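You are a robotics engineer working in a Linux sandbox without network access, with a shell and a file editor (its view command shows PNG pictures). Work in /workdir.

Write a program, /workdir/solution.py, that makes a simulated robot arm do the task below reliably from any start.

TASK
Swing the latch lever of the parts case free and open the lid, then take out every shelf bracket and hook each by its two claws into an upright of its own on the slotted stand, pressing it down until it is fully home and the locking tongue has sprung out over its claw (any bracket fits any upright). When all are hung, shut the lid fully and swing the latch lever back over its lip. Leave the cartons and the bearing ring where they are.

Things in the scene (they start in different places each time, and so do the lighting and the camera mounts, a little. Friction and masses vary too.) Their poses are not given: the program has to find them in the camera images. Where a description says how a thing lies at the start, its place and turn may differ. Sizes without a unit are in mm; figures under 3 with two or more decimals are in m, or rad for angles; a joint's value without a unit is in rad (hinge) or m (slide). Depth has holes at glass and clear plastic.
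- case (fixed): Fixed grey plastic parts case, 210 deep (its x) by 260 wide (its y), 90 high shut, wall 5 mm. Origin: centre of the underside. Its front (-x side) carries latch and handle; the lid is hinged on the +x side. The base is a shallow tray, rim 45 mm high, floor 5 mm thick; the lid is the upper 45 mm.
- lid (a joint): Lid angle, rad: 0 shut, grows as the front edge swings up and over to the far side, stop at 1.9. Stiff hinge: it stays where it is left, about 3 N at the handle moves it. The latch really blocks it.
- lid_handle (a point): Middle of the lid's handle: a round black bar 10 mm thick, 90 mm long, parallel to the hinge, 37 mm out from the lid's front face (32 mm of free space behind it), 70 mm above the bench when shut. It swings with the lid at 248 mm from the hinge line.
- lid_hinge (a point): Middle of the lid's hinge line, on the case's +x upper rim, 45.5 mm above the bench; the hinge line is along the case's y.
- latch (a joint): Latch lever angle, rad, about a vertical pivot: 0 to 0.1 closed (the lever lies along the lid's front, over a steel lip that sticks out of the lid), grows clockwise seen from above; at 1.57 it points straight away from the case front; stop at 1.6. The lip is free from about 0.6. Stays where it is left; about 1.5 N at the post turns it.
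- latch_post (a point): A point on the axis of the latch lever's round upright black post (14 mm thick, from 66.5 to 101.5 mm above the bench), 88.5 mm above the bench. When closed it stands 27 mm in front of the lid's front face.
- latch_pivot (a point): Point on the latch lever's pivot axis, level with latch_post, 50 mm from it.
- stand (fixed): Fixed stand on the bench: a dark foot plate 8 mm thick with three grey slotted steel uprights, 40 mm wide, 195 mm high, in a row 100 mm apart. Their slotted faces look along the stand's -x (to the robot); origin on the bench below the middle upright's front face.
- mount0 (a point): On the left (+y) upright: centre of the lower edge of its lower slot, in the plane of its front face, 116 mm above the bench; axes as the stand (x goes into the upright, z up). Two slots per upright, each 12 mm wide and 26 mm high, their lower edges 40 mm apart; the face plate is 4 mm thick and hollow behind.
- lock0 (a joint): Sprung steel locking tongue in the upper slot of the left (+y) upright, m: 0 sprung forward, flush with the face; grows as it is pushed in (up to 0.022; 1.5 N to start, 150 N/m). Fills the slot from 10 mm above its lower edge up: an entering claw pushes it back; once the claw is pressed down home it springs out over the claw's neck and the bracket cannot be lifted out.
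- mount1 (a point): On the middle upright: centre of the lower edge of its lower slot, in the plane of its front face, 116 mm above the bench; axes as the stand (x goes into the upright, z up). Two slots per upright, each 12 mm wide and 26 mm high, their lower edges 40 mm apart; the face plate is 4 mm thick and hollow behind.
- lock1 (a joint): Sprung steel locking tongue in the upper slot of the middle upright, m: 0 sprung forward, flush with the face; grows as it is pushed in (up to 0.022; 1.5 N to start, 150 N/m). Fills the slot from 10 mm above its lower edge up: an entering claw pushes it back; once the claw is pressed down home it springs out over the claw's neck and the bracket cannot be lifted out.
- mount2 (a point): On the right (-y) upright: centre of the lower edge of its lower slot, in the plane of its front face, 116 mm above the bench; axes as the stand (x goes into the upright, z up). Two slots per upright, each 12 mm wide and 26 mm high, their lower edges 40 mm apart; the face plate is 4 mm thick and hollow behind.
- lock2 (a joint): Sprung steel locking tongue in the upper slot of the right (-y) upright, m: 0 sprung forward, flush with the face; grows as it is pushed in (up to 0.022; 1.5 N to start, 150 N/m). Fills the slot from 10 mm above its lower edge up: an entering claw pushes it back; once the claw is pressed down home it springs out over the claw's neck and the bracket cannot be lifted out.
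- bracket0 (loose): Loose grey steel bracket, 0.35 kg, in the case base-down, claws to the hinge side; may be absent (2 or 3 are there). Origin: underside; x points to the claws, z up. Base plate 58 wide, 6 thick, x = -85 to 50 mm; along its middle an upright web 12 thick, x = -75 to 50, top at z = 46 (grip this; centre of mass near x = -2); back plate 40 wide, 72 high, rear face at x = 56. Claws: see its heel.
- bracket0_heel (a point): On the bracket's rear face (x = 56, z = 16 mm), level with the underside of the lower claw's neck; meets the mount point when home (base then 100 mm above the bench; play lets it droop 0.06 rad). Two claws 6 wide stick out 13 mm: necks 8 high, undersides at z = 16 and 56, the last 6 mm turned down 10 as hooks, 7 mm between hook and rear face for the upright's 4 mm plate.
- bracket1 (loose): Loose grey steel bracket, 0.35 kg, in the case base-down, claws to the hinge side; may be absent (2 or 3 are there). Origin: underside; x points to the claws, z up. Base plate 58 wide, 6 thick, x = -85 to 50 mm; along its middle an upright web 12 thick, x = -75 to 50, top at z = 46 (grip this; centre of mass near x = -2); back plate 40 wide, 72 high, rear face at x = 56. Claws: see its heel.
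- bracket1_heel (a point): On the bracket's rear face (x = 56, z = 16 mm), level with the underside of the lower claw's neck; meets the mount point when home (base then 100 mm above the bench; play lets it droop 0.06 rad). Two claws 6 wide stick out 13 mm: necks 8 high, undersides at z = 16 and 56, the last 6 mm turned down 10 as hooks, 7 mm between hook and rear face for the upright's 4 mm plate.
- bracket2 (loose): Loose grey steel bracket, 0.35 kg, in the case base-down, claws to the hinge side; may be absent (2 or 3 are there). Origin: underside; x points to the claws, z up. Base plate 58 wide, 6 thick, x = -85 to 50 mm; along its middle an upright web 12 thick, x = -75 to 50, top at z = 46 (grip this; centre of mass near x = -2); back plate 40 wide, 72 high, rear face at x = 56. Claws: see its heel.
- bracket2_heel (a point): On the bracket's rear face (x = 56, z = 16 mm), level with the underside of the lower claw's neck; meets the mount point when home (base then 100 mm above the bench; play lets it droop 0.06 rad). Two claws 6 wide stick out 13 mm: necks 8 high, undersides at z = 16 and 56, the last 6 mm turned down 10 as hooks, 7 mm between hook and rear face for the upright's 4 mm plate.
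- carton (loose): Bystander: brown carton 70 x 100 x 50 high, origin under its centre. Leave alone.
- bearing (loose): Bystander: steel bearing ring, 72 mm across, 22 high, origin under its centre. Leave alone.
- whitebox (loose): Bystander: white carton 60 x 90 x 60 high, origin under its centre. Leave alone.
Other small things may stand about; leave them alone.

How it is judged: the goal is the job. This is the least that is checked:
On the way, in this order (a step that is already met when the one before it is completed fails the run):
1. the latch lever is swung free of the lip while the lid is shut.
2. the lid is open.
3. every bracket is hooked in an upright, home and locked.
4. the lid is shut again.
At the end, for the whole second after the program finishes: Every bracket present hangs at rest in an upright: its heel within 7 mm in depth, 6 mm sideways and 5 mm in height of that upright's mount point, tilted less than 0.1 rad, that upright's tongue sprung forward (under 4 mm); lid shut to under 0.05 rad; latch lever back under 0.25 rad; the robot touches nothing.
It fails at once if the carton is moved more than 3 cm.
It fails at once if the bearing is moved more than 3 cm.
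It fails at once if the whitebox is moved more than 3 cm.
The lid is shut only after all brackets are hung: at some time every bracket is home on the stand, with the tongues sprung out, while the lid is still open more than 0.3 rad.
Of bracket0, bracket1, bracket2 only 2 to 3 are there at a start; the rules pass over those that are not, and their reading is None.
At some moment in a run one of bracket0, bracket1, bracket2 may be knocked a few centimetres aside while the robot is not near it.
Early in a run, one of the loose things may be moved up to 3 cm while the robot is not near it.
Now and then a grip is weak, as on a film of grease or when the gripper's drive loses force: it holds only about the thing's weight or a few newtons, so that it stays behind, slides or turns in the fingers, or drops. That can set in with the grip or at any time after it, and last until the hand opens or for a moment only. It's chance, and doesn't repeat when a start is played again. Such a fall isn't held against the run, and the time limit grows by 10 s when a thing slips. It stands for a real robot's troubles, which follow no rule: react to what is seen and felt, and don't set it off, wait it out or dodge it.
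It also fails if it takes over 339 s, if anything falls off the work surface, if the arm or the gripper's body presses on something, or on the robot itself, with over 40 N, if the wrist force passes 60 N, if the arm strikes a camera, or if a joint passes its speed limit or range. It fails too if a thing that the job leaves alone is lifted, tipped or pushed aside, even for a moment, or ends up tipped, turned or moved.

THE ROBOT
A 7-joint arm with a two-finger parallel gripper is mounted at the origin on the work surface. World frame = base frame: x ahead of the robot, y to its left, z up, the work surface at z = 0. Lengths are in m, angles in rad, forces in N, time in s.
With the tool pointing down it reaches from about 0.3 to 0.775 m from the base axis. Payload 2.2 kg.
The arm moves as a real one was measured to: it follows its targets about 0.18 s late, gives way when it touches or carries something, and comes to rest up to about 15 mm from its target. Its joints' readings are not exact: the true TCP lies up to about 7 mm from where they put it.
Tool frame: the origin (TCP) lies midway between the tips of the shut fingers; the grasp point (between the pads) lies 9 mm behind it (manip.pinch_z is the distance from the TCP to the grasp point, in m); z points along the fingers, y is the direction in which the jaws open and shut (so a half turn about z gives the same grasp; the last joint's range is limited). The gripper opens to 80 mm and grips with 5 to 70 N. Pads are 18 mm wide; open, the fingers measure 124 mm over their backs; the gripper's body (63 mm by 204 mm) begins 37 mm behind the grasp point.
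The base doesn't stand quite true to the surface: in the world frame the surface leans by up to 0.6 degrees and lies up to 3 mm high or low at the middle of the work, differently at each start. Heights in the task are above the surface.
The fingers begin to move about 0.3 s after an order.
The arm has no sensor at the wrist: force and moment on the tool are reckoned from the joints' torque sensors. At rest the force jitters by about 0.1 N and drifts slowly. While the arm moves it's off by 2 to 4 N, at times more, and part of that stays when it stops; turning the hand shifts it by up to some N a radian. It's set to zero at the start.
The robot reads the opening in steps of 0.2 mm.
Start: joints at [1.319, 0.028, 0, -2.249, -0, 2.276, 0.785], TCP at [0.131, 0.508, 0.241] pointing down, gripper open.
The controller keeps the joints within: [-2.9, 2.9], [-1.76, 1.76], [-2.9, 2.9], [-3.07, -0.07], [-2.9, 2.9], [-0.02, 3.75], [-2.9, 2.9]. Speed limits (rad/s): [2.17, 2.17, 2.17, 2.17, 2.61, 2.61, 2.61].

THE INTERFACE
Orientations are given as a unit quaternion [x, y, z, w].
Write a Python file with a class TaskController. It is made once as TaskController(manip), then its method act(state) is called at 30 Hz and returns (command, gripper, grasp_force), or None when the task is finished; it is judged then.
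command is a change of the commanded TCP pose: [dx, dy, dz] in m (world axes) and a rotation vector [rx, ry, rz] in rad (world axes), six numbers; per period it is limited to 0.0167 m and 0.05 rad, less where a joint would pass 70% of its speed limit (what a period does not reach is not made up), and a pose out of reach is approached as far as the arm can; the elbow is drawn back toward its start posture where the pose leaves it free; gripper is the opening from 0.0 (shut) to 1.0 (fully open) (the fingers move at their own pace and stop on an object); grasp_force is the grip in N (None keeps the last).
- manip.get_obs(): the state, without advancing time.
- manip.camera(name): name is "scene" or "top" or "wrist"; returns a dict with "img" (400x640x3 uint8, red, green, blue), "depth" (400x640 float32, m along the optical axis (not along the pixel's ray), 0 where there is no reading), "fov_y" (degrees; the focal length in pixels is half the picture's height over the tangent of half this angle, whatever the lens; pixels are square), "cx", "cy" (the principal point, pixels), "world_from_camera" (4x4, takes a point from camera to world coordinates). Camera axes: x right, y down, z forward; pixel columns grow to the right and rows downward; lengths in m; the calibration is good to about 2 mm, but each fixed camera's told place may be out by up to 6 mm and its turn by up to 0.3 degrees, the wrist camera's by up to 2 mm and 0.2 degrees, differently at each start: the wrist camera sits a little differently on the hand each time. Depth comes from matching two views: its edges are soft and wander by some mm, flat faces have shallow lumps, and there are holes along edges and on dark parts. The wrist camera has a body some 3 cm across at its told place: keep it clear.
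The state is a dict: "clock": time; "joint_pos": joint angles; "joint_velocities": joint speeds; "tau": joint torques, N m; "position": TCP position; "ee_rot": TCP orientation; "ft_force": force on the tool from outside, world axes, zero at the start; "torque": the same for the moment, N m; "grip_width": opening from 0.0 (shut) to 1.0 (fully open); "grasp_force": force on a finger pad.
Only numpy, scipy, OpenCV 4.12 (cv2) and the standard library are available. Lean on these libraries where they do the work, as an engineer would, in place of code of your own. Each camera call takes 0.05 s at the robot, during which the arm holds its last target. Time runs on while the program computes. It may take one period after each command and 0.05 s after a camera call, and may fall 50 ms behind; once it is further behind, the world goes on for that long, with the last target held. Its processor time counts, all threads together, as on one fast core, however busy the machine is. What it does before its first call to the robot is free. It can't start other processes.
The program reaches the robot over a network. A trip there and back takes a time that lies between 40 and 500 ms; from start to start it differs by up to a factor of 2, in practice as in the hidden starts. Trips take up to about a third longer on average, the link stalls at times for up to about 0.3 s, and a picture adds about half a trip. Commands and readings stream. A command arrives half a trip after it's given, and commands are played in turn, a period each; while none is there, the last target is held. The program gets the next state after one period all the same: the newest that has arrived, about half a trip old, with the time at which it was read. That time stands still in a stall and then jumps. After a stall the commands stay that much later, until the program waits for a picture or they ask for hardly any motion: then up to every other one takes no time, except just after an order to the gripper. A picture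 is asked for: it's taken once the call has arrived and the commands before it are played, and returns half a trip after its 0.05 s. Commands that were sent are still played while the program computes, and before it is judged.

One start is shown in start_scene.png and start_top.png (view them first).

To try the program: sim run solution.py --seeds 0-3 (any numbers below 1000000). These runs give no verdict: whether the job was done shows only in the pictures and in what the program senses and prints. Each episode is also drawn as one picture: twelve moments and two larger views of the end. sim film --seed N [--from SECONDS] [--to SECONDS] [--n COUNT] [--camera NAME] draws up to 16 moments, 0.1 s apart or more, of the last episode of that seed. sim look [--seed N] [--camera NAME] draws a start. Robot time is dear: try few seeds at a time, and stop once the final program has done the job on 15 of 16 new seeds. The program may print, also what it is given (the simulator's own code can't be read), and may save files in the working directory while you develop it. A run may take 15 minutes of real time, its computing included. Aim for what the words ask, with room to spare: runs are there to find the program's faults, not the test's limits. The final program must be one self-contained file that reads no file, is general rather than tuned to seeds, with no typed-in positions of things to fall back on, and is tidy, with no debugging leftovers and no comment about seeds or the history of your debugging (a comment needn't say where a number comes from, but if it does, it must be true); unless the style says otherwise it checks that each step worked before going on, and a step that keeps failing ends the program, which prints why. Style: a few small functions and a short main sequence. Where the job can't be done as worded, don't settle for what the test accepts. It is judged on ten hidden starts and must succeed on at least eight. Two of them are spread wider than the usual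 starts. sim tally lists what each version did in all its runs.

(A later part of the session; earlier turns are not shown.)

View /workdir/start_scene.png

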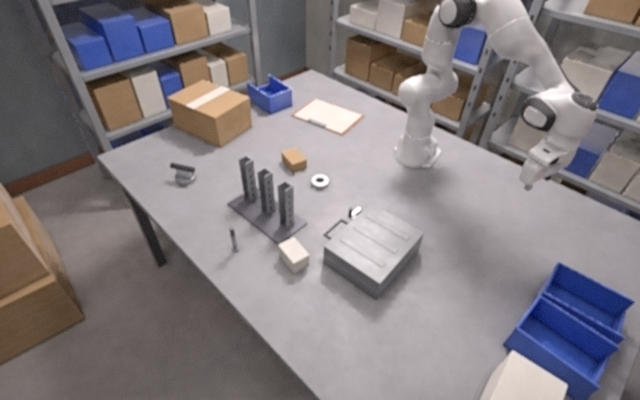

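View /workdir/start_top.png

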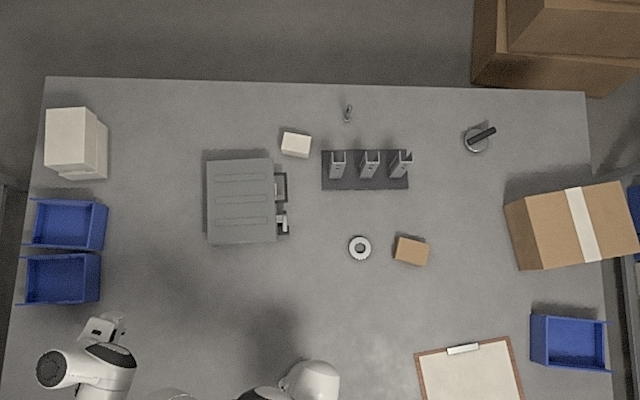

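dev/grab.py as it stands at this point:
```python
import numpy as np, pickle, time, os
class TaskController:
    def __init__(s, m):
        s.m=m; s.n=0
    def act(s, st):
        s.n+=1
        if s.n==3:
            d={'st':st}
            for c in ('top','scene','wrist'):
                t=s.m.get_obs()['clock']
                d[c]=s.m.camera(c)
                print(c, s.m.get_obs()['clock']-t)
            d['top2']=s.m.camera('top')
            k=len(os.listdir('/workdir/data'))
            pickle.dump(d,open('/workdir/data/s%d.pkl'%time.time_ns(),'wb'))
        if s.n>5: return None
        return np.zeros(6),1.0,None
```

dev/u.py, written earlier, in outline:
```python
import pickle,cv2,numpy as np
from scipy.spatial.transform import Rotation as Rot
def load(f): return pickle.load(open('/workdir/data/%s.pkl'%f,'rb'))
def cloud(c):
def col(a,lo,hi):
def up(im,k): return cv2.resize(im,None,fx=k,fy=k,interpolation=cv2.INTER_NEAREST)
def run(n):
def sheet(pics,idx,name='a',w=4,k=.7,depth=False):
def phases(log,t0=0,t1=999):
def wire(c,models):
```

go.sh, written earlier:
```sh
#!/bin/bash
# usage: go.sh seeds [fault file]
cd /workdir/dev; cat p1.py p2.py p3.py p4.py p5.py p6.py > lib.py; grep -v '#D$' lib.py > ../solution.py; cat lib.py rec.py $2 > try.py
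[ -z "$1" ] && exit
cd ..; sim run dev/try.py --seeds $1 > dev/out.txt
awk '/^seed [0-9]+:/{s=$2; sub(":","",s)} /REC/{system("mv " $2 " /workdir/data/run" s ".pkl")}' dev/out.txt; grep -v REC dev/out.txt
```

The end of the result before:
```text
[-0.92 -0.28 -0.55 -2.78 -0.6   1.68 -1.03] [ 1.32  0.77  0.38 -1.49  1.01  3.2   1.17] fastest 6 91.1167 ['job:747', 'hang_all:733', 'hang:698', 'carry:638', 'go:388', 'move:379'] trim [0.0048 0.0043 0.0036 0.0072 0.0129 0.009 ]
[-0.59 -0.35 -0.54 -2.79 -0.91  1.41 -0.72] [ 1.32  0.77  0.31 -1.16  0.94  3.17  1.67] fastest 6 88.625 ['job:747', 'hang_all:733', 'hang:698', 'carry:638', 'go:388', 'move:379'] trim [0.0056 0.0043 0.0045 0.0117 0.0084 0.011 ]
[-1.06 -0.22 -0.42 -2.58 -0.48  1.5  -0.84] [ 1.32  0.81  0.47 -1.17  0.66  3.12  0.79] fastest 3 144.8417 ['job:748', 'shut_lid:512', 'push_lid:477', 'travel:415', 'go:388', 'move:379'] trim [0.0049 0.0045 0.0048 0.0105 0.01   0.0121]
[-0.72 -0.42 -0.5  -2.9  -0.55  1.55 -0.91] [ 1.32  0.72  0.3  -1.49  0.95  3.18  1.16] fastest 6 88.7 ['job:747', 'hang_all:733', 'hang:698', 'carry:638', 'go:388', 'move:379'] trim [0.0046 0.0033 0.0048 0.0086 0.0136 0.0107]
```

```bash
cd /workdir/dev; cat > fault.py <<'E'

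import random as _r
_R=_r.Random(_t.time_ns())
_F=dict(plan=[('carry',_R.uniform(2,4.5)),None,('carry',_R.uniform(4.5,6)) if _R.random()<.5 else ('hook',_R.uniform(1,4.5))],until=-1,t0=None,cur=None,was=False)
def FAULT(s,st,names,r):
    t=st['clock'];fn=[n.split(':')[0] for n in names];F=_F
    now='carry' in fn
    if now and not F['was']: F['cur']=F['plan'].pop(0) if F['plan'] else None; F['t0']=None
    F['was']=now
    if F['cur'] and F['cur'][0] in fn:
        F['t0']=F['t0'] or t
        if t-F['t0']>F['cur'][1]: print('INJECT',F['cur'],t); F['until']=t+.6; F['cur']=None
    return (r[0],.165,r[2]) if t<F['until'] else r
E
./go.sh 3-6 fault.py | grep -vE "held 0.[789]|latch|lid |pushed"
cat > grab2.py <<'E'
import pickle, time
class TaskController:
    def __init__(s, m): s.m=m
    def act(s, st):
        top=View(s.m.camera('top'));c,t=find_case(top),find_stand(top);print('L',*c[:2,3],yaw_of(c),*t[:2,3],yaw_of(t))
E
cat p1.py grab2.py > g.py; cd ..; sim run dev/g.py --seeds 100-159 | awk '/^seed [0-9]+:/{s=$2+0} / L /{$1=s;print} /rror|Failed/{print > "/dev/stderr"}' > data/layouts.txt; wc -l data/layouts.txt
```

```text
seed 3: ran (238.89 s, 5.33 s of it while the program computed)
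  peaks (forces smoothed over 0.04 s; joint_speed as a share of its limit): {'wrist_N': 18.64, 'joint_speed': 0.7}
  printed:
       fits [0.35 0.38]
       bracket [-0.1023  0.3925  0.0071 -0.0113 -0.0076  1.7332] grip [0. 0. 0. 0. 0. 0.]
       pick [0.7417] 53.9167
    INJECT ('carry', 2.061550358550945) 61.95
    At 63 s: the bracket is not in the fingers
       fits [0.35]
       fits [ 0.    0.14  0.17  0.04 -0.    0.    0.08  0.04  0.05  0.02 -0.01 -0.02]
       fits []
       fits [0.03 0.13 0.05 0.05 0.15 0.08 0.05 0.08 0.05 0.02 0.04 0.13]
       fits [0.09 0.07 0.09]
       fits [0.39 0.4 ]
       bracket [-0.0946  0.3546  0.024  -0.2643  0.2014  1.4369] grip [0. 0. 0. 0. 0. 0.]
       pick [0.825] 85.8667
       locked [-0.0011  0.0006 -0.0007  0.0096 -0.0557 -0.0071] [0.8639] [0.9878]
       fits [0.38 0.  ]
       bracket [0.035  0.4129 0.0076 0.0021 0.0051 1.6183] grip [0. 0. 0. 0. 0. 0.]
       pick [0.6861] 116.375
    INJECT ('hook', 3.2871413279107027) 129.75
       held 0.02 [-0.0026 -0.0049  0.003  -0.      0.0717 -0.    ]
    At 131 s: the bracket has slipped out of place in the fingers
       fits [ 0.22  0.07  0.24 -0.01  0.15  0.13 -0.09  0.15 -0.07 -0.09]
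       bracket [-0.1012  0.1299  0.0024  0.0015 -0.0162 -0.2354] grip [-0.033  0.     0.     0.     0.     0.   ]
    At 134 s: there is no room to set the bracket down
       fits [ 0.33 -0.06  0.16 -0.08  0.16 -0.    0.01  0.01  0.06  0.02]
       bracket [-0.1001  0.1307  0.0028 -0.0043 -0.0136 -0.2549] grip [-0.033  0.     0.     0.     0.     0.   ]
    At 138 s: there is no room to set the bracket down
       fits [ 0.36  0.17 -0.08  0.09  0.17  0.  ]
       bracket [-0.1002  0.1317  0.0033 -0.0016 -0.013  -0.2578] grip [-0.033  0.     0.     0.     0.     0.   ]
       place [-0.2502  0.1317  0.002  -0.      0.      1.6   ]
       fits [0.34 0.04 0.13 0.06 0.04 0.06 0.09 0.07 0.12 0.04 0.   0.02]
       bracket [-0.257   0.1246  0.0009  0.0064  0.008   1.586 ] grip [0. 0. 0. 0. 0. 0.]
       pick [0.6444] 176.5083
       locked [-0.001   0.0031 -0.0006  0.0035 -0.0569  0.0068] [0.8222] [1.]
seed 4: ran (154.23 s, 4.4 s of it while the program computed)
  peaks (forces smoothed over 0.04 s; joint_speed as a share of its limit): {'wrist_N': 15.88, 'joint_speed': 0.7}
  printed:
       fits [0.38 0.39 0.3  0.04 0.04 0.05]
       bracket [-0.1167  0.3558  0.0065 -0.0054 -0.0074  1.396 ] grip [0. 0. 0. 0. 0. 0.]
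       pick [0.6917] 52.5667
    INJECT ('carry', 4.354394254300237) 61.6583
    At 63 s: the bracket is not in the fingers
       fits [0.29 0.16]
       bracket [-0.1339 -0.1076 -0.001   0.0029  0.0007 -0.5256] grip [0. 0. 0. 0. 0. 0.]
       pick [0.6583] 69.5167
       locked [-0.0009  0.0006  0.0003  0.0054 -0.0565 -0.0032] [0.8083] [1.]
       fits [0.4  0.32 0.06 0.03 0.06 0.06]
       bracket [ 0.0382  0.331   0.0071  0.0052 -0.0003  1.4076] grip [0. 0. 0. 0. 0. 0.]
       pick [0.7111] 96.6833
    INJECT ('hook', 1.5995619186252625) 108.575
    At 110 s: the bracket is not in the fingers
       fits [0.4  0.08 0.   0.06 0.14 0.02 0.18 0.14 0.04]
       bracket [-0.1091 -0.      0.022   0.0036 -0.0004  0.0868] grip [-0.06  0.    0.    0.    0.    0.  ]
    At 113 s: there is no room to set the bracket down
       fits [ 0.22  0.22  0.06  0.04  0.25  0.05 -0.04  0.05]
       bracket [-0.1102  0.0029  0.0225  0.0024 -0.0003  0.0432] grip [-0.033  0.     0.     0.    -0.3    0.   ]
       place [-0.1702  0.1229  0.002   0.      0.      0.8   ]
    At 129 s: the bracket is not in the fingers
       fits [ 0.25  0.27  0.27 -0.04  0.25  0.07]
       bracket [-0.1207  0.0047  0.0193  0.011   0.0219  0.0539] grip [-0.06  0.    0.    0.    0.    0.  ]
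    At 135 s: there is no room to set the bracket down
       fits [0.23 0.29 0.06 0.23 0.   0.07]
    At 140 s: the bracket lies where the hand can't get at it
       fits [0.27 0.07 0.17 0.07 0.04 0.16]
    At 145 s: the bracket lies where the hand can't get at it
       fits [0.31 0.12 0.04 0.07 0.14]
    At 151 s: the bracket lies where the hand can't get at it
    Stopped: a bracket could not be hung in seven attempts
seed 5: ran (234.9 s, 2.87 s of it while the program computed)
  peaks (forces smoothed over 0.04 s; joint_speed as a share of its limit): {'wrist_N': 15.97, 'joint_speed': 0.59}
  printed:
       fits [0.03 0.37 0.31 0.37]
       bracket [-0.1159  0.6286  0.0154  0.0065 -0.009   1.7394] grip [0. 0. 0. 0. 0. 0.]
       pick [-0.85] 52.275
    At 52 s: the bracket has moved
       fits [0.4  0.37 0.29]
       bracket [-0.1028  0.6158  0.0152  0.0061 -0.0093  1.7149] grip [0. 0. 0. 0. 0. 0.]
       pick [0.6389] 58.3083
    INJECT ('carry', 4.243948087498611) 67.3333
    At 69 s: the bracket is not in the fingers
       fits [ 0.35  0.06  0.17  0.17  0.06 -0.23  0.05  0.03  0.03  0.11  0.12]
       bracket [-0.1003 -0.009  -0.0008 -0.0099 -0.0063 -0.1319] grip [0. 0. 0. 0. 0. 0.]
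       pick [0.6806] 74.6
       locked [-0.0007  0.0003  0.0001 -0.0028 -0.0573 -0.0017] [0.8139] [1.]
       fits [0.37 0.33]
       bracket [-0.2746  0.5868  0.0132 -0.0054 -0.0251  1.7617] grip [0. 0. 0. 0. 0. 0.]
       pick [0.7167] 101.2417
    INJECT ('carry', 4.643535704658076) 112.8083
    At 114 s: the bracket is not in the fingers
       fits [ 0.28  0.25  0.25 -0.16  0.16]
       bracket [-0.0974  0.0048  0.0012 -0.0015 -0.012   0.0194] grip [-0.06  0.    0.    0.    0.    0.  ]
       place [-0.1274  0.0948  0.002  -0.     -0.     -0.    ]
       fits [0.33]
       bracket [-0.1267  0.0892  0.0022  0.006  -0.0016  0.041 ] grip [0. 0. 0. 0. 0. 0.]
       pick [0.725] 137.7083
    At 142 s: the bracket is not in the fingers
       fits [0.28 0.  ]
       bracket [-0.126   0.0919  0.0019 -0.0023 -0.0022  0.0008] grip [0. 0. 0. 0. 0. 0.]
       pick [0.675] 148.2417
       locked [-0.0007 -0.0007  0.0001  0.0014 -0.0561  0.0039] [0.8972] [1.]
       fits [0.29 0.09]
       bracket [-0.1993  0.6106  0.0143  0.0007 -0.0164  1.8284] grip [0. 0. 0. 0. 0. 0.]
       pick [0.6806] 172.1667
       locked [-0.0006 -0.0004  0.      0.0028 -0.0567 -0.0018] [0.8361] [1.]
seed 6: ran (141.26 s, 4.02 s of it while the program computed)
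  peaks (forces smoothed over 0.04 s; joint_speed as a share of its limit): {'wrist_N': 14.92, 'joint_speed': 0.69}
  printed:
       fits [0.39 0.28 0.35]
       bracket [-0.1467  0.4727  0.0098 -0.0045 -0.0126  1.8029] grip [0. 0. 0. 0. 0. 0.]
       pick [0.7167] 52.3333
    INJECT ('carry', 3.034207811638983) 61.0667
    At 62 s: the bracket is not in the fingers
       fits [ 0.03  0.29 -0.19 -0.03  0.07 -0.  ]
       bracket [-0.1151  0.2177  0.0323  1.6832  0.3324  0.2937] grip [-0.033   0.02   -0.03   -1.5708  0.      0.    ]
    At 65 s: there is no room to set the bracket down
       fits [ 0.04  0.1  -0.05  0.04  0.02  0.3  -0.05  0.05  0.09  0.09]
       bracket [-0.1154  0.2178  0.0331  1.6906  0.3334  0.2955] grip [-0.033   0.02   -0.03   -1.5708  0.      0.    ]
       place [-0.2054 -0.0222  0.04    0.6413  0.6604  1.4988]
       fits [0.3]
       bracket [-0.2107 -0.0284  0.0281  1.0644  1.0488  1.2827] grip [ 0.      0.02   -0.03   -1.5708  0.      0.    ]
    At 90 s: there is no room to set the bracket down
       fits [ 0.01  0.25  0.04 -0.25  0.05 -0.07  0.01 -0.25  0.25]
       bracket [-0.2129 -0.0284  0.0275  1.0642  1.0548  1.2845] grip [ 0.      0.02   -0.03   -1.5708  0.      0.    ]
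    At 93 s: there is no room to set the bracket down
       fits [0.04 0.05 0.04 0.04 0.05 0.05 0.07 0.01]
       fits [-0.02  0.05 -0.17  0.06  0.08  0.37  0.16]
       bracket [-0.2142 -0.0277  0.0309  1.0713  1.0436  1.2739] grip [ 0.      0.02   -0.03   -1.5708  0.      0.    ]
       place [-0.1542  0.1523  0.04    0.5281  0.8225  1.8668]
       fits [-0.01  0.01  0.11  0.17]
       fits [-0.05 -0.04  0.26]
       bracket [-0.1517  0.1565  0.0322  1.0948  1.6267  1.3876] grip [ 0.      0.02   -0.03   -1.5708  0.      0.    ]
       place [-0.2117 -0.0535  0.04    0.6413  0.6604  1.4988]
    At 139 s: the bracket is not in the fingers
    Stopped: a bracket could not be hung in seven attempts
seed 3 drawn, picture: /workdir/pics/film_33_3.png
seed 4 drawn, picture: /workdir/pics/film_33_4.png
seed 5 drawn, picture: /workdir/pics/film_33_5.png
seed 6 drawn, picture: /workdir/pics/film_33_6.png
4 run
56 data/layouts.txt
seed 104: stopped at 0.40 s: the program stopped with an error, or used up its computing time (0.4 s)
        raise Failed("the stand is not to be seen")
    program.Failed: the stand is not to be seen
seed 109: stopped at 0.33 s: the program stopped with an error, or used up its computing time (0.33 s)
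        raise Failed("the stand is not to be seen")
    program.Failed: the stand is not to be seen
seed 150: stopped at 0.43 s: the program stopped with an error, or used up its computing time (0.43 s)
        raise Failed("the stand is not to be seen")
    program.Failed: the stand is not to be seen
seed 151: stopped at 0.31 s: the program stopped with an error, or used up its computing time (0.31 s)
        raise Failed("the stand is not to be seen")
    program.Failed: the stand is not to be seen
```

```bash
cd /workdir/dev; for s in 3 4 5 6; do cp ../data/run$s.pkl ../data/runF$s.pkl; done; cd ..; i=16; for s in 104 109 150 151; do sim run dev/grab.py --seeds $s >/dev/null; mv data/s1*.pkl data/start$i.pkl; i=$((i+1)); done; cd dev; python3 -c "
from u import *
from lib import *
ims=[]
for i in range(16,20):
    d=load('start%d'%i)
    for c in ('top','scene'): ims+=[d[c]['img'][...,::-1],col(cloud(d[c])[...,2],-.02,.2)]
tile(ims,4,'b',.7)
ims=[]
for s,t0,t1 in (('F4',108,146),('F6',62,141),('F3',63,72)):
    p,l,_=run(s)
    for n,c,st in p:
        if t0<st['clock']<t1: im=c['img'][...,::-1].copy();cv2.putText(im,'%s t=%.1f'%(s,st['clock']),(5,25),0,.8,(0,255,255),2);ims.append(im)
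tile(ims,4,'a',.7)
phases(run('F4')[1],116,131);print();phases(run('F6')[1],68,90);print();phases(run('F6')[1],130,140);print();phases(run('F5')[1],137,143)
L=np.loadtxt('../data/layouts.txt');print(L.min(0),L.max(0))
for r in L:
    c,s=pose(*r[1:3],yaw=r[3]),pose(*r[4:6],yaw=r[6])
    post=to_world(c,[PIVOT-[.05*np.sin(1.4),.05*np.cos(1.4),-.013]]);d=BRACKET.distance(seat(s,.1),post)[0]-.007
    d2=STAND.distance(s,to_world(c,[[-.142,y,.1] for y in np.arange(-.08,.15,.01)])).min();far=norm(to_world(c,[.21,-.03,0])[:2])
    if d<.04 or d2<.06 or far>.8 or r[4]<.49 or np.hypot(r[4],r[5]-.1)>.78: print(r,'post-bracket %.3f handle-stand %.3f reach %.2f'%(d,d2,far))
"
```

View /workdir/pics/a.png

View /workdir/pics/b.png

```text
 116.3  4.9 hang_all:733 hang:694 pick:593           err [ 1.4  0.1 28.3] rot 0.006 trim [  2.  -2. -16.] F [ 2.8  7.  -1. ] dFmax 4.0 w 26.9
 121.2  3.3 hang_all:733 hang:694 pick:600           err [ 2.4 -1.7 17.1] rot 0.004 trim [ -4.  -1. -38.] F [4.  5.  0.1] dFmax 3.8 w 26.9
 124.5  3.4 hang_all:733 hang:694 pick:601           err [ 7.5 -3.6 27.1] rot 0.025 trim [-20.   9. -63.] F [ 2.9  6.  -2.1] dFmax 4.6 w 26.9
 128.0  1.1 hang_all:733 hang:694 pick:602           err [ 8.4 -4.1 28.7] rot 0.022 trim [-20.   9. -63.] F [ 2.4  5.9 -1.9] dFmax 1.4 w 0.5
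 129.1  1.1 hang_all:733 hang:705 get_clear:719 let_go:611 err [20.2 -9.8 75.1] rot 0.065 trim [0. 0. 0.] F [ 1.9  5.  -0.8] dFmax 15.9 w 33.9
 130.3  4.2 hang_all:733 hang:685 search:581 view_down:571 err [ 25.5  10.5 -39.7] rot 0.139 trim [-20. -15.  15.] F [ 2.6  6.9 -2.3] dFmax 4.6 w 80.0

  72.0  1.1 hang_all:733 hang:694 pick:600           err [-1.5  1.2  1. ] rot 0.007 trim [ 2. -1. -5.] F [ 2.7 -3.1  1.9] dFmax 3.8 w 26.9
  73.1  1.3 hang_all:733 hang:694 pick:601           err [-0.2 -1.   1.9] rot 0.003 trim [ 2. -1. -5.] F [ 0.1 -1.7  1.9] dFmax 4.0 w 26.9
  74.5  1.0 hang_all:733 hang:694 pick:602           err [1.2 0.1 0.6] rot 0.004 trim [ 2. -1. -5.] F [ 1.  -5.2  1.5] dFmax 4.7 w 5.6
  75.5  1.2 hang_all:733 hang:694 pick:606           err [ 2.1  0.7 -0.6] rot 0.005 trim [-1. -1. -5.] F [ 1.8 -1.2 -2.4] dFmax 6.5 w 5.6
  76.7  4.7 hang_all:733 hang:695 put_down:616       err [-3.9  1.4 -0.7] rot 0.016 trim [ 2. -4. -5.] F [-0.9  2.5 -0.8] dFmax 7.3 w 5.6
  81.5  1.9 hang_all:733 hang:695 put_down:617       err [ 0.3 -0.2 12.9] rot 0.011 trim [ 3. -1. -5.] F [-2.1  0.4  0.7] dFmax 4.3 w 5.6
  83.5  0.4 hang_all:733 hang:695 put_down:618       err [1.4 0.5 4.2] rot 0.010 trim [ 3. -1. -5.] F [-1.1  0.2 -2.2] dFmax 2.0 w 5.6
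  83.9  1.0 hang_all:733 hang:695 put_down:619 let_go:611 err [0.2 0.5 0.8] rot 0.009 trim [ 3. -1. -5.] F [-1.3  0.4  2.3] dFmax 4.8 w 33.9
  84.9  0.5 hang_all:733 hang:695 put_down:620       err [ 21.2   7.5 -16.7] rot 0.018 trim [ 3. -1. -5.] F [-0.4  0.8  2.8] dFmax 1.7 w 33.9
  85.5  4.4 hang_all:733 hang:685 search:581 view_down:571 err [ 0.2 -1.4 -0.3] rot 0.014 trim [ 0. -1. -6.] F [ 0.4 -4.5  2.4] dFmax 8.3 w 80.0
  89.9  1.8 hang_all:733 hang:705 get_clear:719 let_go:611 err [2.2 1.  0.4] rot 0.005 trim [0. 0. 0.] F [ 2.3 -5.3  2.2] dFmax 2.5 w 33.9

 132.6  1.1 hang_all:733 hang:694 pick:600           err [-2.4 -0.2  1.6] rot 0.005 trim [ -6.  -3. -46.] F [-4.6  1.4  2.1] dFmax 3.5 w 26.9
 133.7  2.8 hang_all:733 hang:694 pick:601           err [ 1.7 -0.1  0.8] rot 0.001 trim [ -8.  -3. -49.] F [-4.4 -0.2  2.1] dFmax 3.0 w 26.9
 136.5  1.1 hang_all:733 hang:694 pick:602           err [ 0.5  0.1 -0.8] rot 0.003 trim [ -8.  -3. -49.] F [-4.9 -0.1  5.2] dFmax 5.5 w 5.8
 137.7  0.8 hang_all:733 hang:694 pick:606           err [  2.1  -0.5 -15.4] rot 0.002 trim [ -9.  -3. -49.] F [-3.5 -0.8 -2.5] dFmax 7.5 w 3.9
 138.6  1.1 hang_all:733 hang:705 get_clear:719 let_go:611 err [ 5.7  2.2 52.5] rot 0.022 trim [0. 0. 0.] F [-1.9  0.7  1.7] dFmax 4.0 w 33.9
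 139.7  0.0                                          err [ 5.7  2.2 52.5] rot 0.022 trim [0. 0. 0.] F [-1.7  0.7  1.6] dFmax 0.0 w 33.9

 137.3  1.5 hang_all:733 hang:697 pick:600           err [ 0.  -0.5  2.3] rot 0.008 trim [ 3. -2.  9.] F [ 1.9 -1.7  0.5] dFmax 4.0 w 26.9
 138.8  1.3 hang_all:733 hang:697 pick:601           err [-0.5 -0.7  1.5] rot 0.021 trim [ 2. -1.  9.] F [ 2.5 -2.3 -0.1] dFmax 2.3 w 26.9
 140.2  0.9 hang_all:733 hang:697 pick:602           err [ 0.9 -0.1  0.9] rot 0.009 trim [ 2. -1.  9.] F [ 2.7 -1.   0.1] dFmax 2.0 w 11.6
 141.1  1.0 hang_all:733 hang:697 pick:606           err [ 6.3 -1.4 -4.4] rot 0.017 trim [-1. -1.  9.] F [ 5.  -1.3  1.4] dFmax 3.1 w 3.6
 142.1  1.2 hang_all:733 hang:705 get_clear:719 let_go:611 err [-3.2  2.7 -1.6] rot 0.010 trim [0. 0. 0.] F [ 4.3 -2.4  2. ] dFmax 3.5 w 33.9
[100.       0.4572   0.1193   1.1996   0.489   -0.3231  -0.1714] [159.       0.6413   0.3775   1.9426   0.6768  -0.0849   0.1578]
[115.       0.5826   0.162    1.463    0.6365  -0.1605  -0.0811] post-bracket 0.029 handle-stand 0.053 reach 0.73
[121.       0.5698   0.1845   1.3905   0.5773  -0.1395  -0.0793] post-bracket 0.015 handle-stand 0.053 reach 0.74
[128.       0.5116   0.2935   1.6726   0.489   -0.1625   0.1387] post-bracket 0.135 handle-stand 0.186 reach 0.73
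[134.       0.5313   0.197    1.561    0.5816  -0.1384   0.0514] post-bracket 0.026 handle-stand 0.071 reach 0.69
[135.       0.6089   0.1193   1.5572   0.636   -0.1964  -0.0334] post-bracket -0.004 handle-stand 0.053 reach 0.72
[157.       0.5902   0.1359   1.2088   0.6353  -0.1768   0.0209] post-bracket 0.064 handle-stand 0.036 reach 0.76
```

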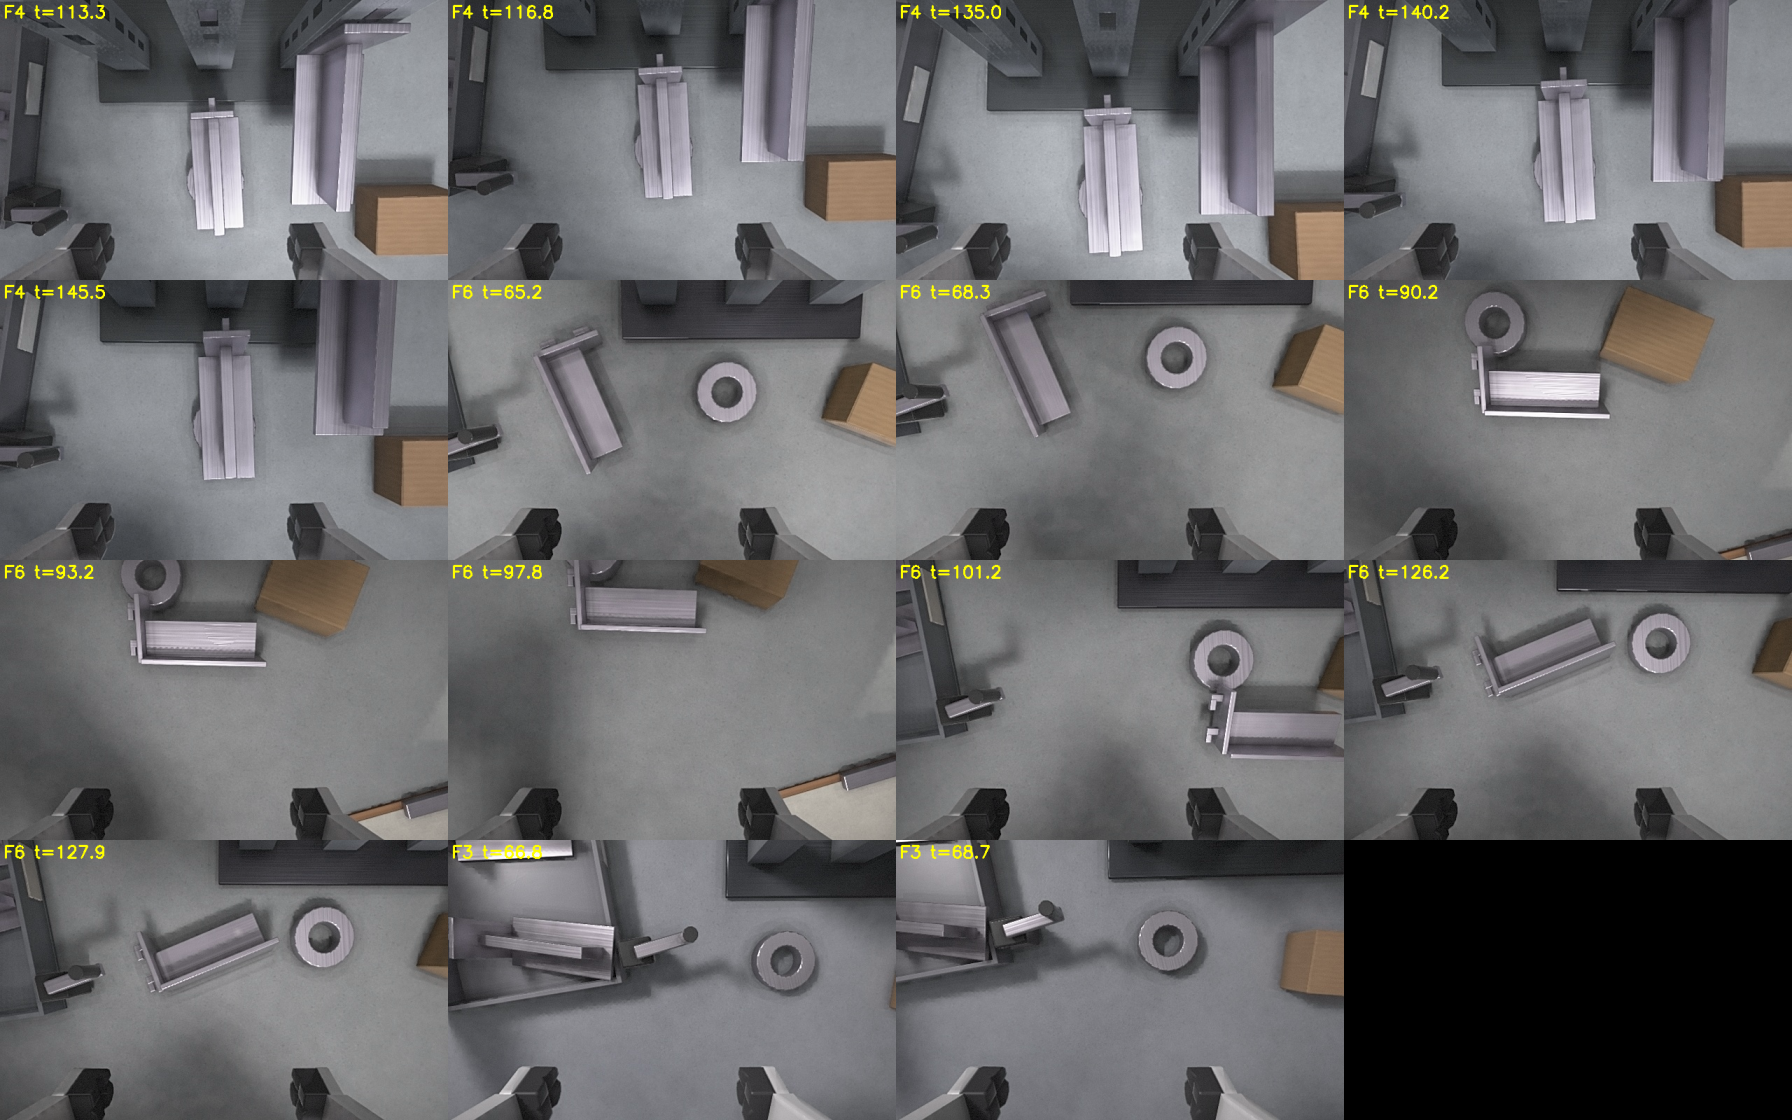

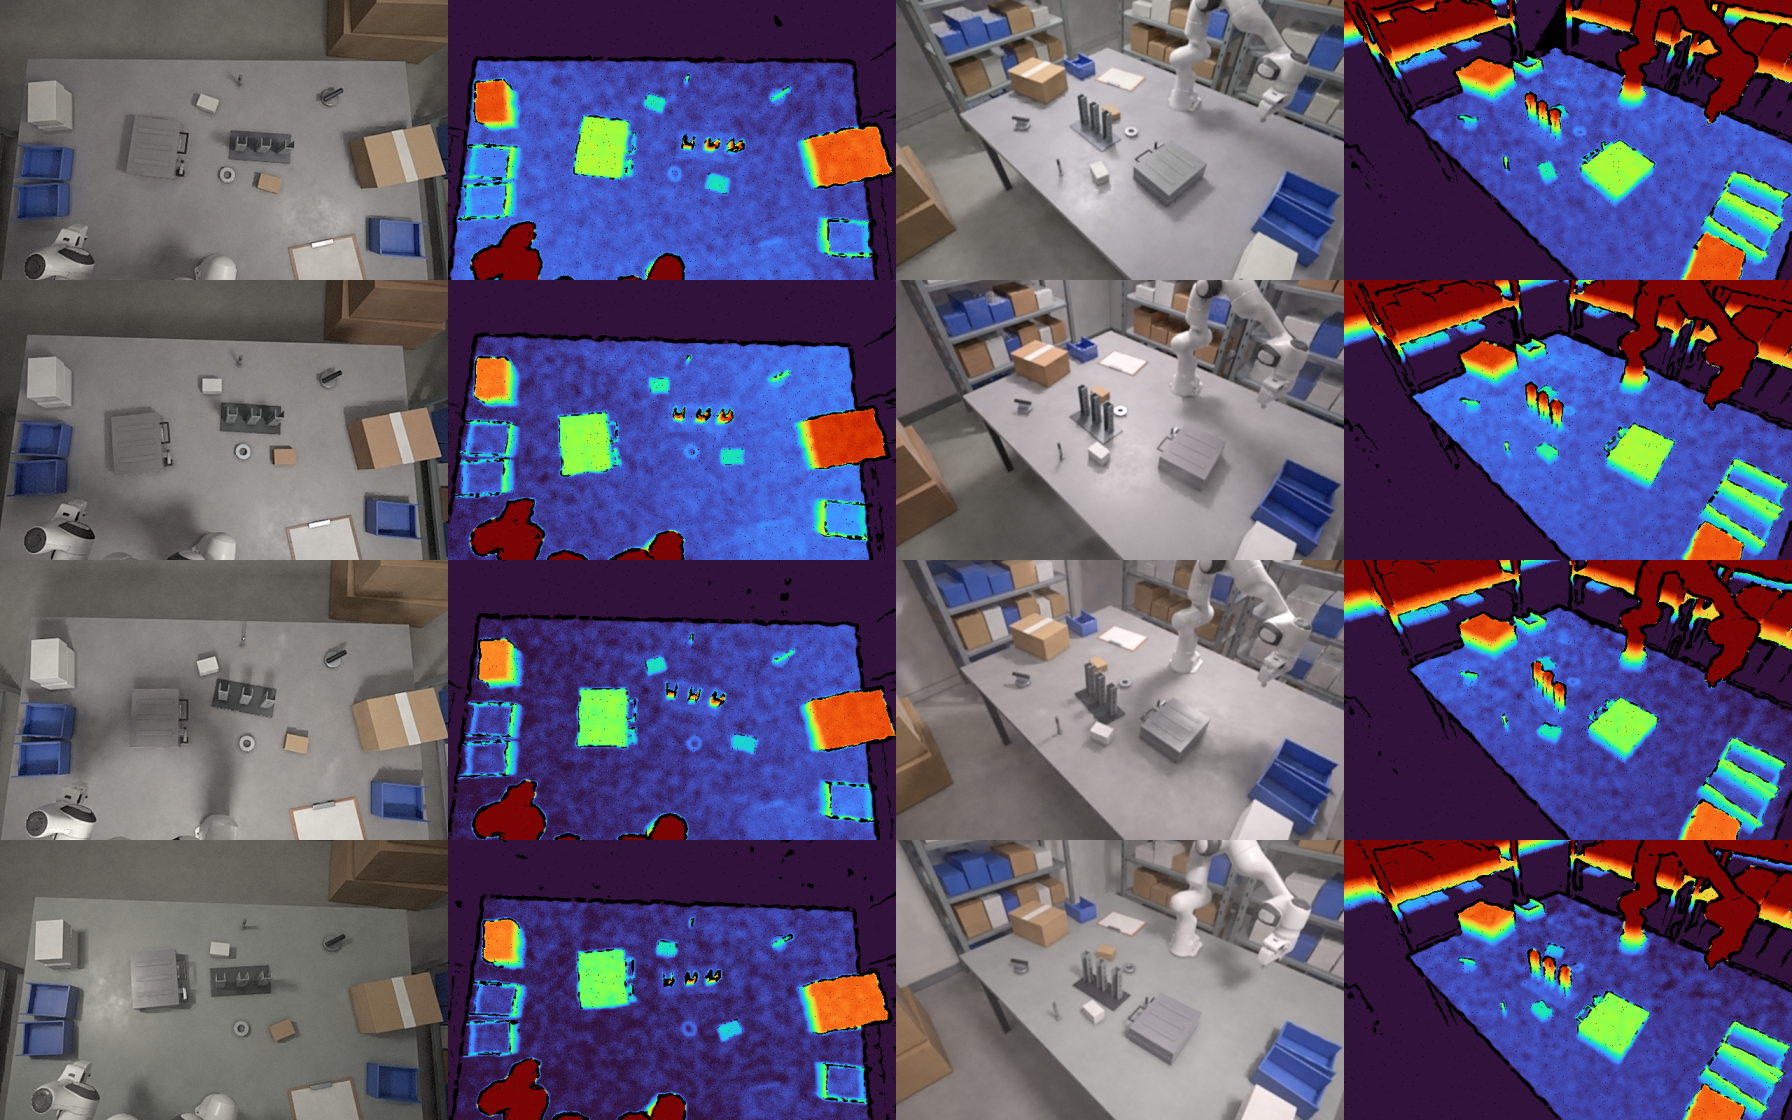

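```bash
cd /workdir/dev; python3 -c "
from u import *
for s,a,b,k in (('F4',100,131,30),('F6',92,104,20),(6,60,78,30)):
  for x in [x for x in run(s)[1] if a<x[0]['clock']<b][::k]: print('%.1f'%x[0]['clock'],x[0]['joint_pos'].round(2),x[1][:3,3].round(3),(x[2]-x[1])[:3,3].round(3),x[3].round(3),x[4][-3:])
  print()
"
```

```text
100.0 [ 0.1   0.77  0.19 -1.78  0.25  2.69 -0.49] [0.652 0.201 0.041] [0.    0.    0.002] [ 0.002  0.001  0.    -0.01  -0.005  0.02 ] ['pick:602', 'jaws:407', 'wait:368']
101.0 [ 0.1   0.77  0.19 -1.78  0.25  2.69 -0.49] [0.652 0.201 0.071] [ 0.001  0.    -0.026] [ 0.001  0.    -0.001 -0.008 -0.003  0.017] ['pick:606', 'go:388', 'move:379']
102.5 [ 0.1   0.71  0.19 -1.8   0.25  2.64 -0.47] [0.652 0.201 0.094] [-0.     0.002 -0.02 ] [-0.    -0.001 -0.001 -0.008 -0.001  0.014] ['carry:638', 'go:388', 'move:379']
103.5 [ 0.1   0.55  0.18 -1.81  0.25  2.51 -0.43] [0.612 0.178 0.162] [ 0.043  0.023 -0.006] [-0.    -0.001 -0.001 -0.008 -0.001  0.014] ['carry:638', 'go:388', 'move:379']
104.5 [ 0.25  0.28  0.01 -2.28  0.23  2.83  0.26] [0.505 0.116 0.162] [ 0.062  0.032 -0.003] [-0.    -0.001 -0.001 -0.008 -0.001  0.014] ['carry:638', 'go:388', 'move:379']
105.5 [ 0.41  0.02 -0.32 -2.65 -0.43  2.93  1.41] [ 0.465 -0.031  0.164] [ 0.006  0.092 -0.003] [-0.    -0.001 -0.001 -0.008 -0.001  0.014] ['carry:638', 'go:388', 'move:379']
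106.5 [ 0.22 -0.   -0.42 -2.69  0.03  2.98  0.69] [ 0.47  -0.106  0.154] [-0.01   0.011  0.01 ] [ 0.    -0.001 -0.001 -0.009 -0.002  0.015] ['carry:638', 'go:388', 'move:379']
108.0 [ 0.11  0.07 -0.3  -2.65  0.15  3.02  0.58] [ 0.482 -0.106  0.154] [-0.01   0.001 -0.002] [ 0.001 -0.002  0.001 -0.007 -0.004  0.012] ['hook:648', 'go:388', 'move:379']
109.0 [-0.    0.11 -0.19 -2.58  0.15  2.99  0.58] [ 0.493 -0.107  0.154] [-0.001 -0.001  0.001] [ 0.001 -0.002  0.    -0.002 -0.002  0.01 ] ['hook:648', 'go:396', 'wait:368']
110.0 [-0.07  0.11 -0.12 -2.57  0.15  2.99  0.58] [ 0.493 -0.107  0.154] [ 0.004 -0.001  0.003] [0. 0. 0. 0. 0. 0.] ['let_go:611', 'jaws:404', 'wait:368']
111.0 [-0.1   0.11 -0.09 -2.57  0.15  2.99  0.58] [ 0.493 -0.107  0.154] [ 0.003 -0.     0.001] [0. 0. 0. 0. 0. 0.] ['let_go:611', 'jaws:407', 'wait:368']
111.9 [-0.13  0.03 -0.07 -2.57  0.05  2.9   0.67] [ 0.455 -0.1    0.235] [ 0.039 -0.003 -0.052] [-0.001  0.    -0.    -0.001 -0.    -0.001] ['travel:415', 'go:388', 'move:379']
114.2 [-0.15 -0.21 -0.07 -2.68  0.    2.78  0.71] [ 0.455 -0.1    0.235] [-0.001  0.002 -0.001] [0. 0. 0. 0. 0. 0.] ['let_go:611', 'jaws:407', 'wait:368']
115.2 [-0.15 -0.21 -0.06 -2.68  0.    2.78  0.71] [ 0.455 -0.1    0.235] [-0.001  0.002 -0.001] [0. 0. 0. 0. 0. 0.] ['let_go:611', 'jaws:407', 'wait:368']
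116.2 [-0.18 -0.33 -0.04 -2.78  0.    2.75  0.71] [ 0.415 -0.093  0.234] [ 0.006 -0.     0.006] [-0.    -0.001  0.001 -0.002 -0.001  0.003] ['travel:415', 'go:390', 'wait:368']
118.3 [-0.01 -0.33 -0.23 -2.91  0.09  3.14  0.56] [ 0.427 -0.099  0.149] [-0.002  0.     0.093] [-0.    -0.001  0.001 -0.003 -0.003  0.006] ['travel:415', 'go:388', 'move:379']
119.3 [ 0.77 -0.01 -1.15 -2.93 -0.39  3.53  0.89] [ 0.427 -0.099  0.13 ] [-0.011  0.001  0.036] [ 0.002 -0.001 -0.002 -0.004 -0.006 -0.   ] ['travel:415', 'go:396', 'wait:368']
120.3 [ 0.65  0.07 -1.04 -2.88 -0.51  3.56  1.05] [ 0.427 -0.099  0.13 ] [ 0.002 -0.002  0.035] [ 0.004 -0.002 -0.01  -0.009 -0.008  0.002] ['travel:415', 'go:396', 'wait:368']
121.3 [ 0.47  0.11 -0.86 -2.88 -0.52  3.6   1.06] [ 0.427 -0.099  0.124] [0.001 0.    0.033] [ 0.002 -0.002 -0.018 -0.01  -0.008  0.011] ['pick:600', 'go:388', 'move:379']
122.3 [-0.02  0.26 -0.32 -2.86 -0.37  3.73  0.96] [ 0.427 -0.099  0.09 ] [-0.001  0.006  0.023] [ 0.002 -0.003 -0.021 -0.015 -0.009  0.013] ['pick:600', 'go:396', 'wait:368']
123.3 [-0.63  0.28  0.34 -2.86 -0.05  3.73  0.59] [ 0.427 -0.099  0.09 ] [ 0.004 -0.003  0.022] [-0.001 -0.004 -0.029 -0.026 -0.008  0.015] ['pick:600', 'go:396', 'wait:368']
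124.3 [-0.65  0.3   0.37 -2.86 -0.03  3.73  0.58] [ 0.427 -0.099  0.09 ] [ 0.003 -0.002  0.018] [-0.004 -0.002 -0.037 -0.021 -0.006  0.008] ['pick:600', 'go:396', 'wait:368']
125.3 [-0.65  0.31  0.37 -2.86 -0.03  3.73  0.57] [ 0.427 -0.099  0.06 ] [-0.    -0.     0.041] [-0.006 -0.    -0.043 -0.021 -0.01   0.006] ['pick:601', 'go:388', 'move:379']
126.3 [-0.63  0.37  0.34 -2.82 -0.03  3.73  0.56] [ 0.427 -0.099  0.06 ] [ 0.006 -0.004  0.026] [-0.009  0.003 -0.051 -0.033 -0.036  0.005] ['pick:601', 'go:396', 'wait:368']
127.3 [-0.62  0.37  0.33 -2.82 -0.03  3.74  0.56] [ 0.427 -0.099  0.06 ] [ 0.007 -0.004  0.026] [-0.015  0.007 -0.059 -0.045 -0.066 -0.001] ['pick:601', 'go:396', 'wait:368']
128.3 [-0.61  0.37  0.32 -2.82 -0.03  3.74  0.56] [ 0.427 -0.099  0.06 ] [ 0.008 -0.004  0.028] [-0.02   0.009 -0.063 -0.05  -0.08  -0.005] ['pick:602', 'jaws:404', 'wait:368']
129.3 [-0.61  0.37  0.32 -2.82 -0.03  3.74  0.56] [ 0.427 -0.099  0.06 ] [ 0.008 -0.004  0.029] [0. 0. 0. 0. 0. 0.] ['let_go:611', 'jaws:404', 'wait:368']
130.3 [-0.75  0.17  0.4  -2.81 -0.25  3.5   0.76] [ 0.427 -0.099  0.061] [ 0.02  -0.01   0.074] [-0.001  0.001 -0.001 -0.001 -0.003 -0.001] ['travel:415', 'go:388', 'move:379']

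92.0 [-0.84 -0.64  0.24 -2.98  0.54  2.56 -0.18] [ 0.24  -0.199  0.25 ] [ 0.038 -0.004 -0.012] [-0.001 -0.    -0.    -0.001  0.     0.001] ['travel:415', 'go:388', 'move:379']
92.7 [-0.99 -0.81  0.31 -3.04  0.62  2.41 -0.31] [ 0.238 -0.199  0.237] [ 0.002 -0.     0.006] [-0.001 -0.    -0.    -0.005 -0.001 -0.   ] ['travel:415', 'go:396', 'wait:368']
94.3 [-1.09 -0.84  0.44 -3.05  0.76  2.38 -0.39] [ 0.238 -0.199  0.237] [ 0.001 -0.     0.004] [0. 0. 0. 0. 0. 0.] ['let_go:611', 'jaws:407', 'wait:368']
95.0 [-1.09 -0.84  0.44 -3.05  0.76  2.38 -0.39] [ 0.238 -0.199  0.237] [ 0.001 -0.     0.004] [0. 0. 0. 0. 0. 0.] ['let_go:611', 'jaws:407', 'wait:368']
95.7 [-1.19 -0.94  0.48 -3.04  0.78  2.22 -0.45] [ 0.199 -0.196  0.237] [0.025 0.001 0.013] [-0.     0.    -0.001  0.001  0.001  0.001] ['travel:415', 'go:390', 'wait:368']
96.3 [-1.52 -1.17  0.8  -3.05  1.09  1.97 -0.68] [ 0.199 -0.196  0.237] [ 0.011 -0.002  0.004] [-0.003 -0.001 -0.    -0.012 -0.     0.002] ['travel:415', 'go:396', 'wait:368']
97.0 [-1.68 -1.38  0.92 -3.05  1.22  1.73 -0.78] [ 0.199 -0.196  0.237] [0.006 0.001 0.006] [-0.008 -0.001 -0.004 -0.013 -0.001  0.003] ['travel:415', 'go:396', 'wait:368']
98.5 [-1.76 -1.47  0.98 -3.05  1.28  1.63 -0.83] [ 0.199 -0.196  0.249] [ 0.001 -0.002 -0.01 ] [-0.01  -0.001 -0.007 -0.007  0.001  0.005] ['travel:415', 'go:388', 'move:379']
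99.1 [-1.68 -1.58  0.98 -3.04  1.29  1.52 -0.69] [ 0.291 -0.085  0.25 ] [-0.066 -0.08  -0.003] [-0.01  -0.001 -0.007 -0.005  0.001  0.005] ['travel:415', 'go:388', 'move:379']
99.8 [-1.24 -1.69  1.15 -2.92  1.43  1.54 -0.15] [ 0.359 -0.002  0.236] [-0.032 -0.033  0.016] [-0.01  -0.001 -0.007 -0.005  0.001  0.005] ['travel:415', 'go:388', 'move:379']
100.5 [-1.18 -1.66  1.26 -2.86  1.49  1.65 -0.02] [ 0.359 -0.002  0.235] [-0.    -0.005  0.004] [-0.009  0.001 -0.007  0.008 -0.     0.006] ['travel:415', 'go:396', 'wait:368']
102.2 [-1.17 -1.55  1.25 -2.86  1.49  1.71 -0.04] [ 0.356 -0.017  0.235] [ 0.006  0.014 -0.001] [-0.01   0.001 -0.007  0.001  0.     0.01 ] ['travel:415', 'go:388', 'move:379']
102.9 [-1.2  -1.44  1.2  -2.9   1.48  1.77 -0.4 ] [ 0.345 -0.066  0.235] [0.009 0.036 0.001] [-0.01   0.001 -0.007  0.001  0.     0.01 ] ['travel:415', 'go:388', 'move:379']
103.6 [-1.39 -1.25  1.1  -2.9   1.39  1.78 -1.11] [ 0.33  -0.13   0.235] [ 0.001  0.041 -0.002] [-0.01   0.001 -0.007  0.001  0.     0.01 ] ['travel:415', 'go:388', 'move:379']

60.0 [ 0.31  0.17  0.27 -2.37  0.46  2.64 -0.7 ] [0.43  0.263 0.163] [0.006 0.041 0.003] [-0.001 -0.    -0.     0.003  0.004 -0.   ] ['carry:638', 'go:388', 'move:379']
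61.0 [ 0.32  0.02  0.13 -2.63  0.53  2.88 -0.2 ] [0.426 0.143 0.163] [ 0.005  0.05  -0.002] [-0.001 -0.    -0.     0.003  0.004 -0.   ] ['carry:638', 'go:388', 'move:379']
62.0 [-0.05 -0.1   0.2  -2.8  -0.03  3.    0.88] [ 0.422 -0.004  0.163] [0.006 0.068 0.005] [-0.001 -0.    -0.     0.003  0.004 -0.   ] ['carry:638', 'go:388', 'move:379']
63.0 [-0.12 -0.12 -0.03 -2.83 -0.01  3.    0.74] [ 0.421 -0.059  0.164] [-0.002 -0.001  0.003] [0. 0. 0. 0. 0. 0.] ['let_go:611', 'jaws:407', 'wait:368']
64.0 [-0.12 -0.14 -0.03 -2.83 -0.01  2.98  0.74] [ 0.408 -0.058  0.25 ] [ 0.01  -0.001 -0.079] [ 0.     0.    -0.001  0.    -0.     0.   ] ['travel:415', 'go:388', 'move:379']
65.9 [-0.13 -0.48 -0.02 -2.93 -0.01  2.75  0.74] [ 0.379 -0.055  0.235] [-0.     0.001 -0.001] [0. 0. 0. 0. 0. 0.] ['let_go:611', 'jaws:407', 'wait:368']
66.9 [-0.13 -0.48 -0.02 -2.93 -0.01  2.75  0.74] [ 0.379 -0.055  0.235] [-0.     0.001 -0.001] [0. 0. 0. 0. 0. 0.] ['let_go:611', 'jaws:407', 'wait:368']
67.9 [-0.13 -0.64 -0.02 -3.03 -0.01  2.68  0.74] [ 0.339 -0.051  0.235] [0.002 0.002 0.001] [-0.    -0.     0.001 -0.002 -0.005  0.002] ['travel:415', 'go:390', 'wait:368']
69.9 [ 0.2  -0.53 -0.24 -2.93  0.04  2.71  0.59] [0.409 0.04  0.181] [-0.032 -0.031  0.06 ] [-0.     0.001  0.001  0.002 -0.007 -0.004] ['travel:415', 'go:388', 'move:379']
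70.9 [ 0.82 -0.03 -0.62 -2.79  0.99  2.98 -0.26] [0.409 0.04  0.126] [-0.008  0.     0.002] [ 0.003  0.     0.001 -0.006 -0.01   0.002] ['travel:415', 'go:396', 'wait:368']
71.9 [ 0.65 -0.01 -0.45 -2.76  0.98  2.97 -0.26] [0.409 0.04  0.126] [0.003 0.    0.003] [ 0.002  0.    -0.004  0.001 -0.002  0.001] ['travel:415', 'go:396', 'wait:368']
72.9 [ 0.5   0.12 -0.26 -2.69  1.38  2.96 -0.6 ] [0.409 0.04  0.086] [-0.003  0.002  0.009] [ 0.002 -0.    -0.005  0.002 -0.003  0.001] ['pick:600', 'go:390', 'wait:368']
73.9 [ 0.39  0.19 -0.16 -2.64  1.53  2.96 -0.76] [0.409 0.04  0.058] [-0.    -0.001  0.019] [ 0.002 -0.001 -0.005  0.    -0.006 -0.001] ['pick:601', 'go:388', 'move:379']
74.9 [ 0.36  0.27 -0.13 -2.59  1.66  2.96 -0.89] [0.409 0.04  0.056] [0.001 0.    0.001] [ 0.002 -0.001 -0.005 -0.002 -0.006 -0.001] ['pick:602', 'jaws:404', 'wait:368']
75.9 [ 0.36  0.27 -0.12 -2.59  1.66  2.96 -0.89] [0.409 0.04  0.075] [ 0.001  0.    -0.018] [ 0.001 -0.001 -0.005 -0.004 -0.006 -0.002] ['pick:606', 'go:388', 'move:379']
76.9 [ 0.33  0.15 -0.09 -2.67  1.42  2.99 -0.65] [0.409 0.04  0.095] [-0.     0.    -0.007] [-0.001 -0.001 -0.005  0.002 -0.006 -0.004] ['travel:415', 'go:388', 'move:379']
77.9 [ 0.2  -0.12 -0.06 -2.78  0.72  2.88 -0.05] [0.409 0.04  0.253] [ 0.009  0.002 -0.089] [-0.001 -0.001 -0.005  0.002 -0.006 -0.004] ['travel:415', 'go:388', 'move:379']
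```

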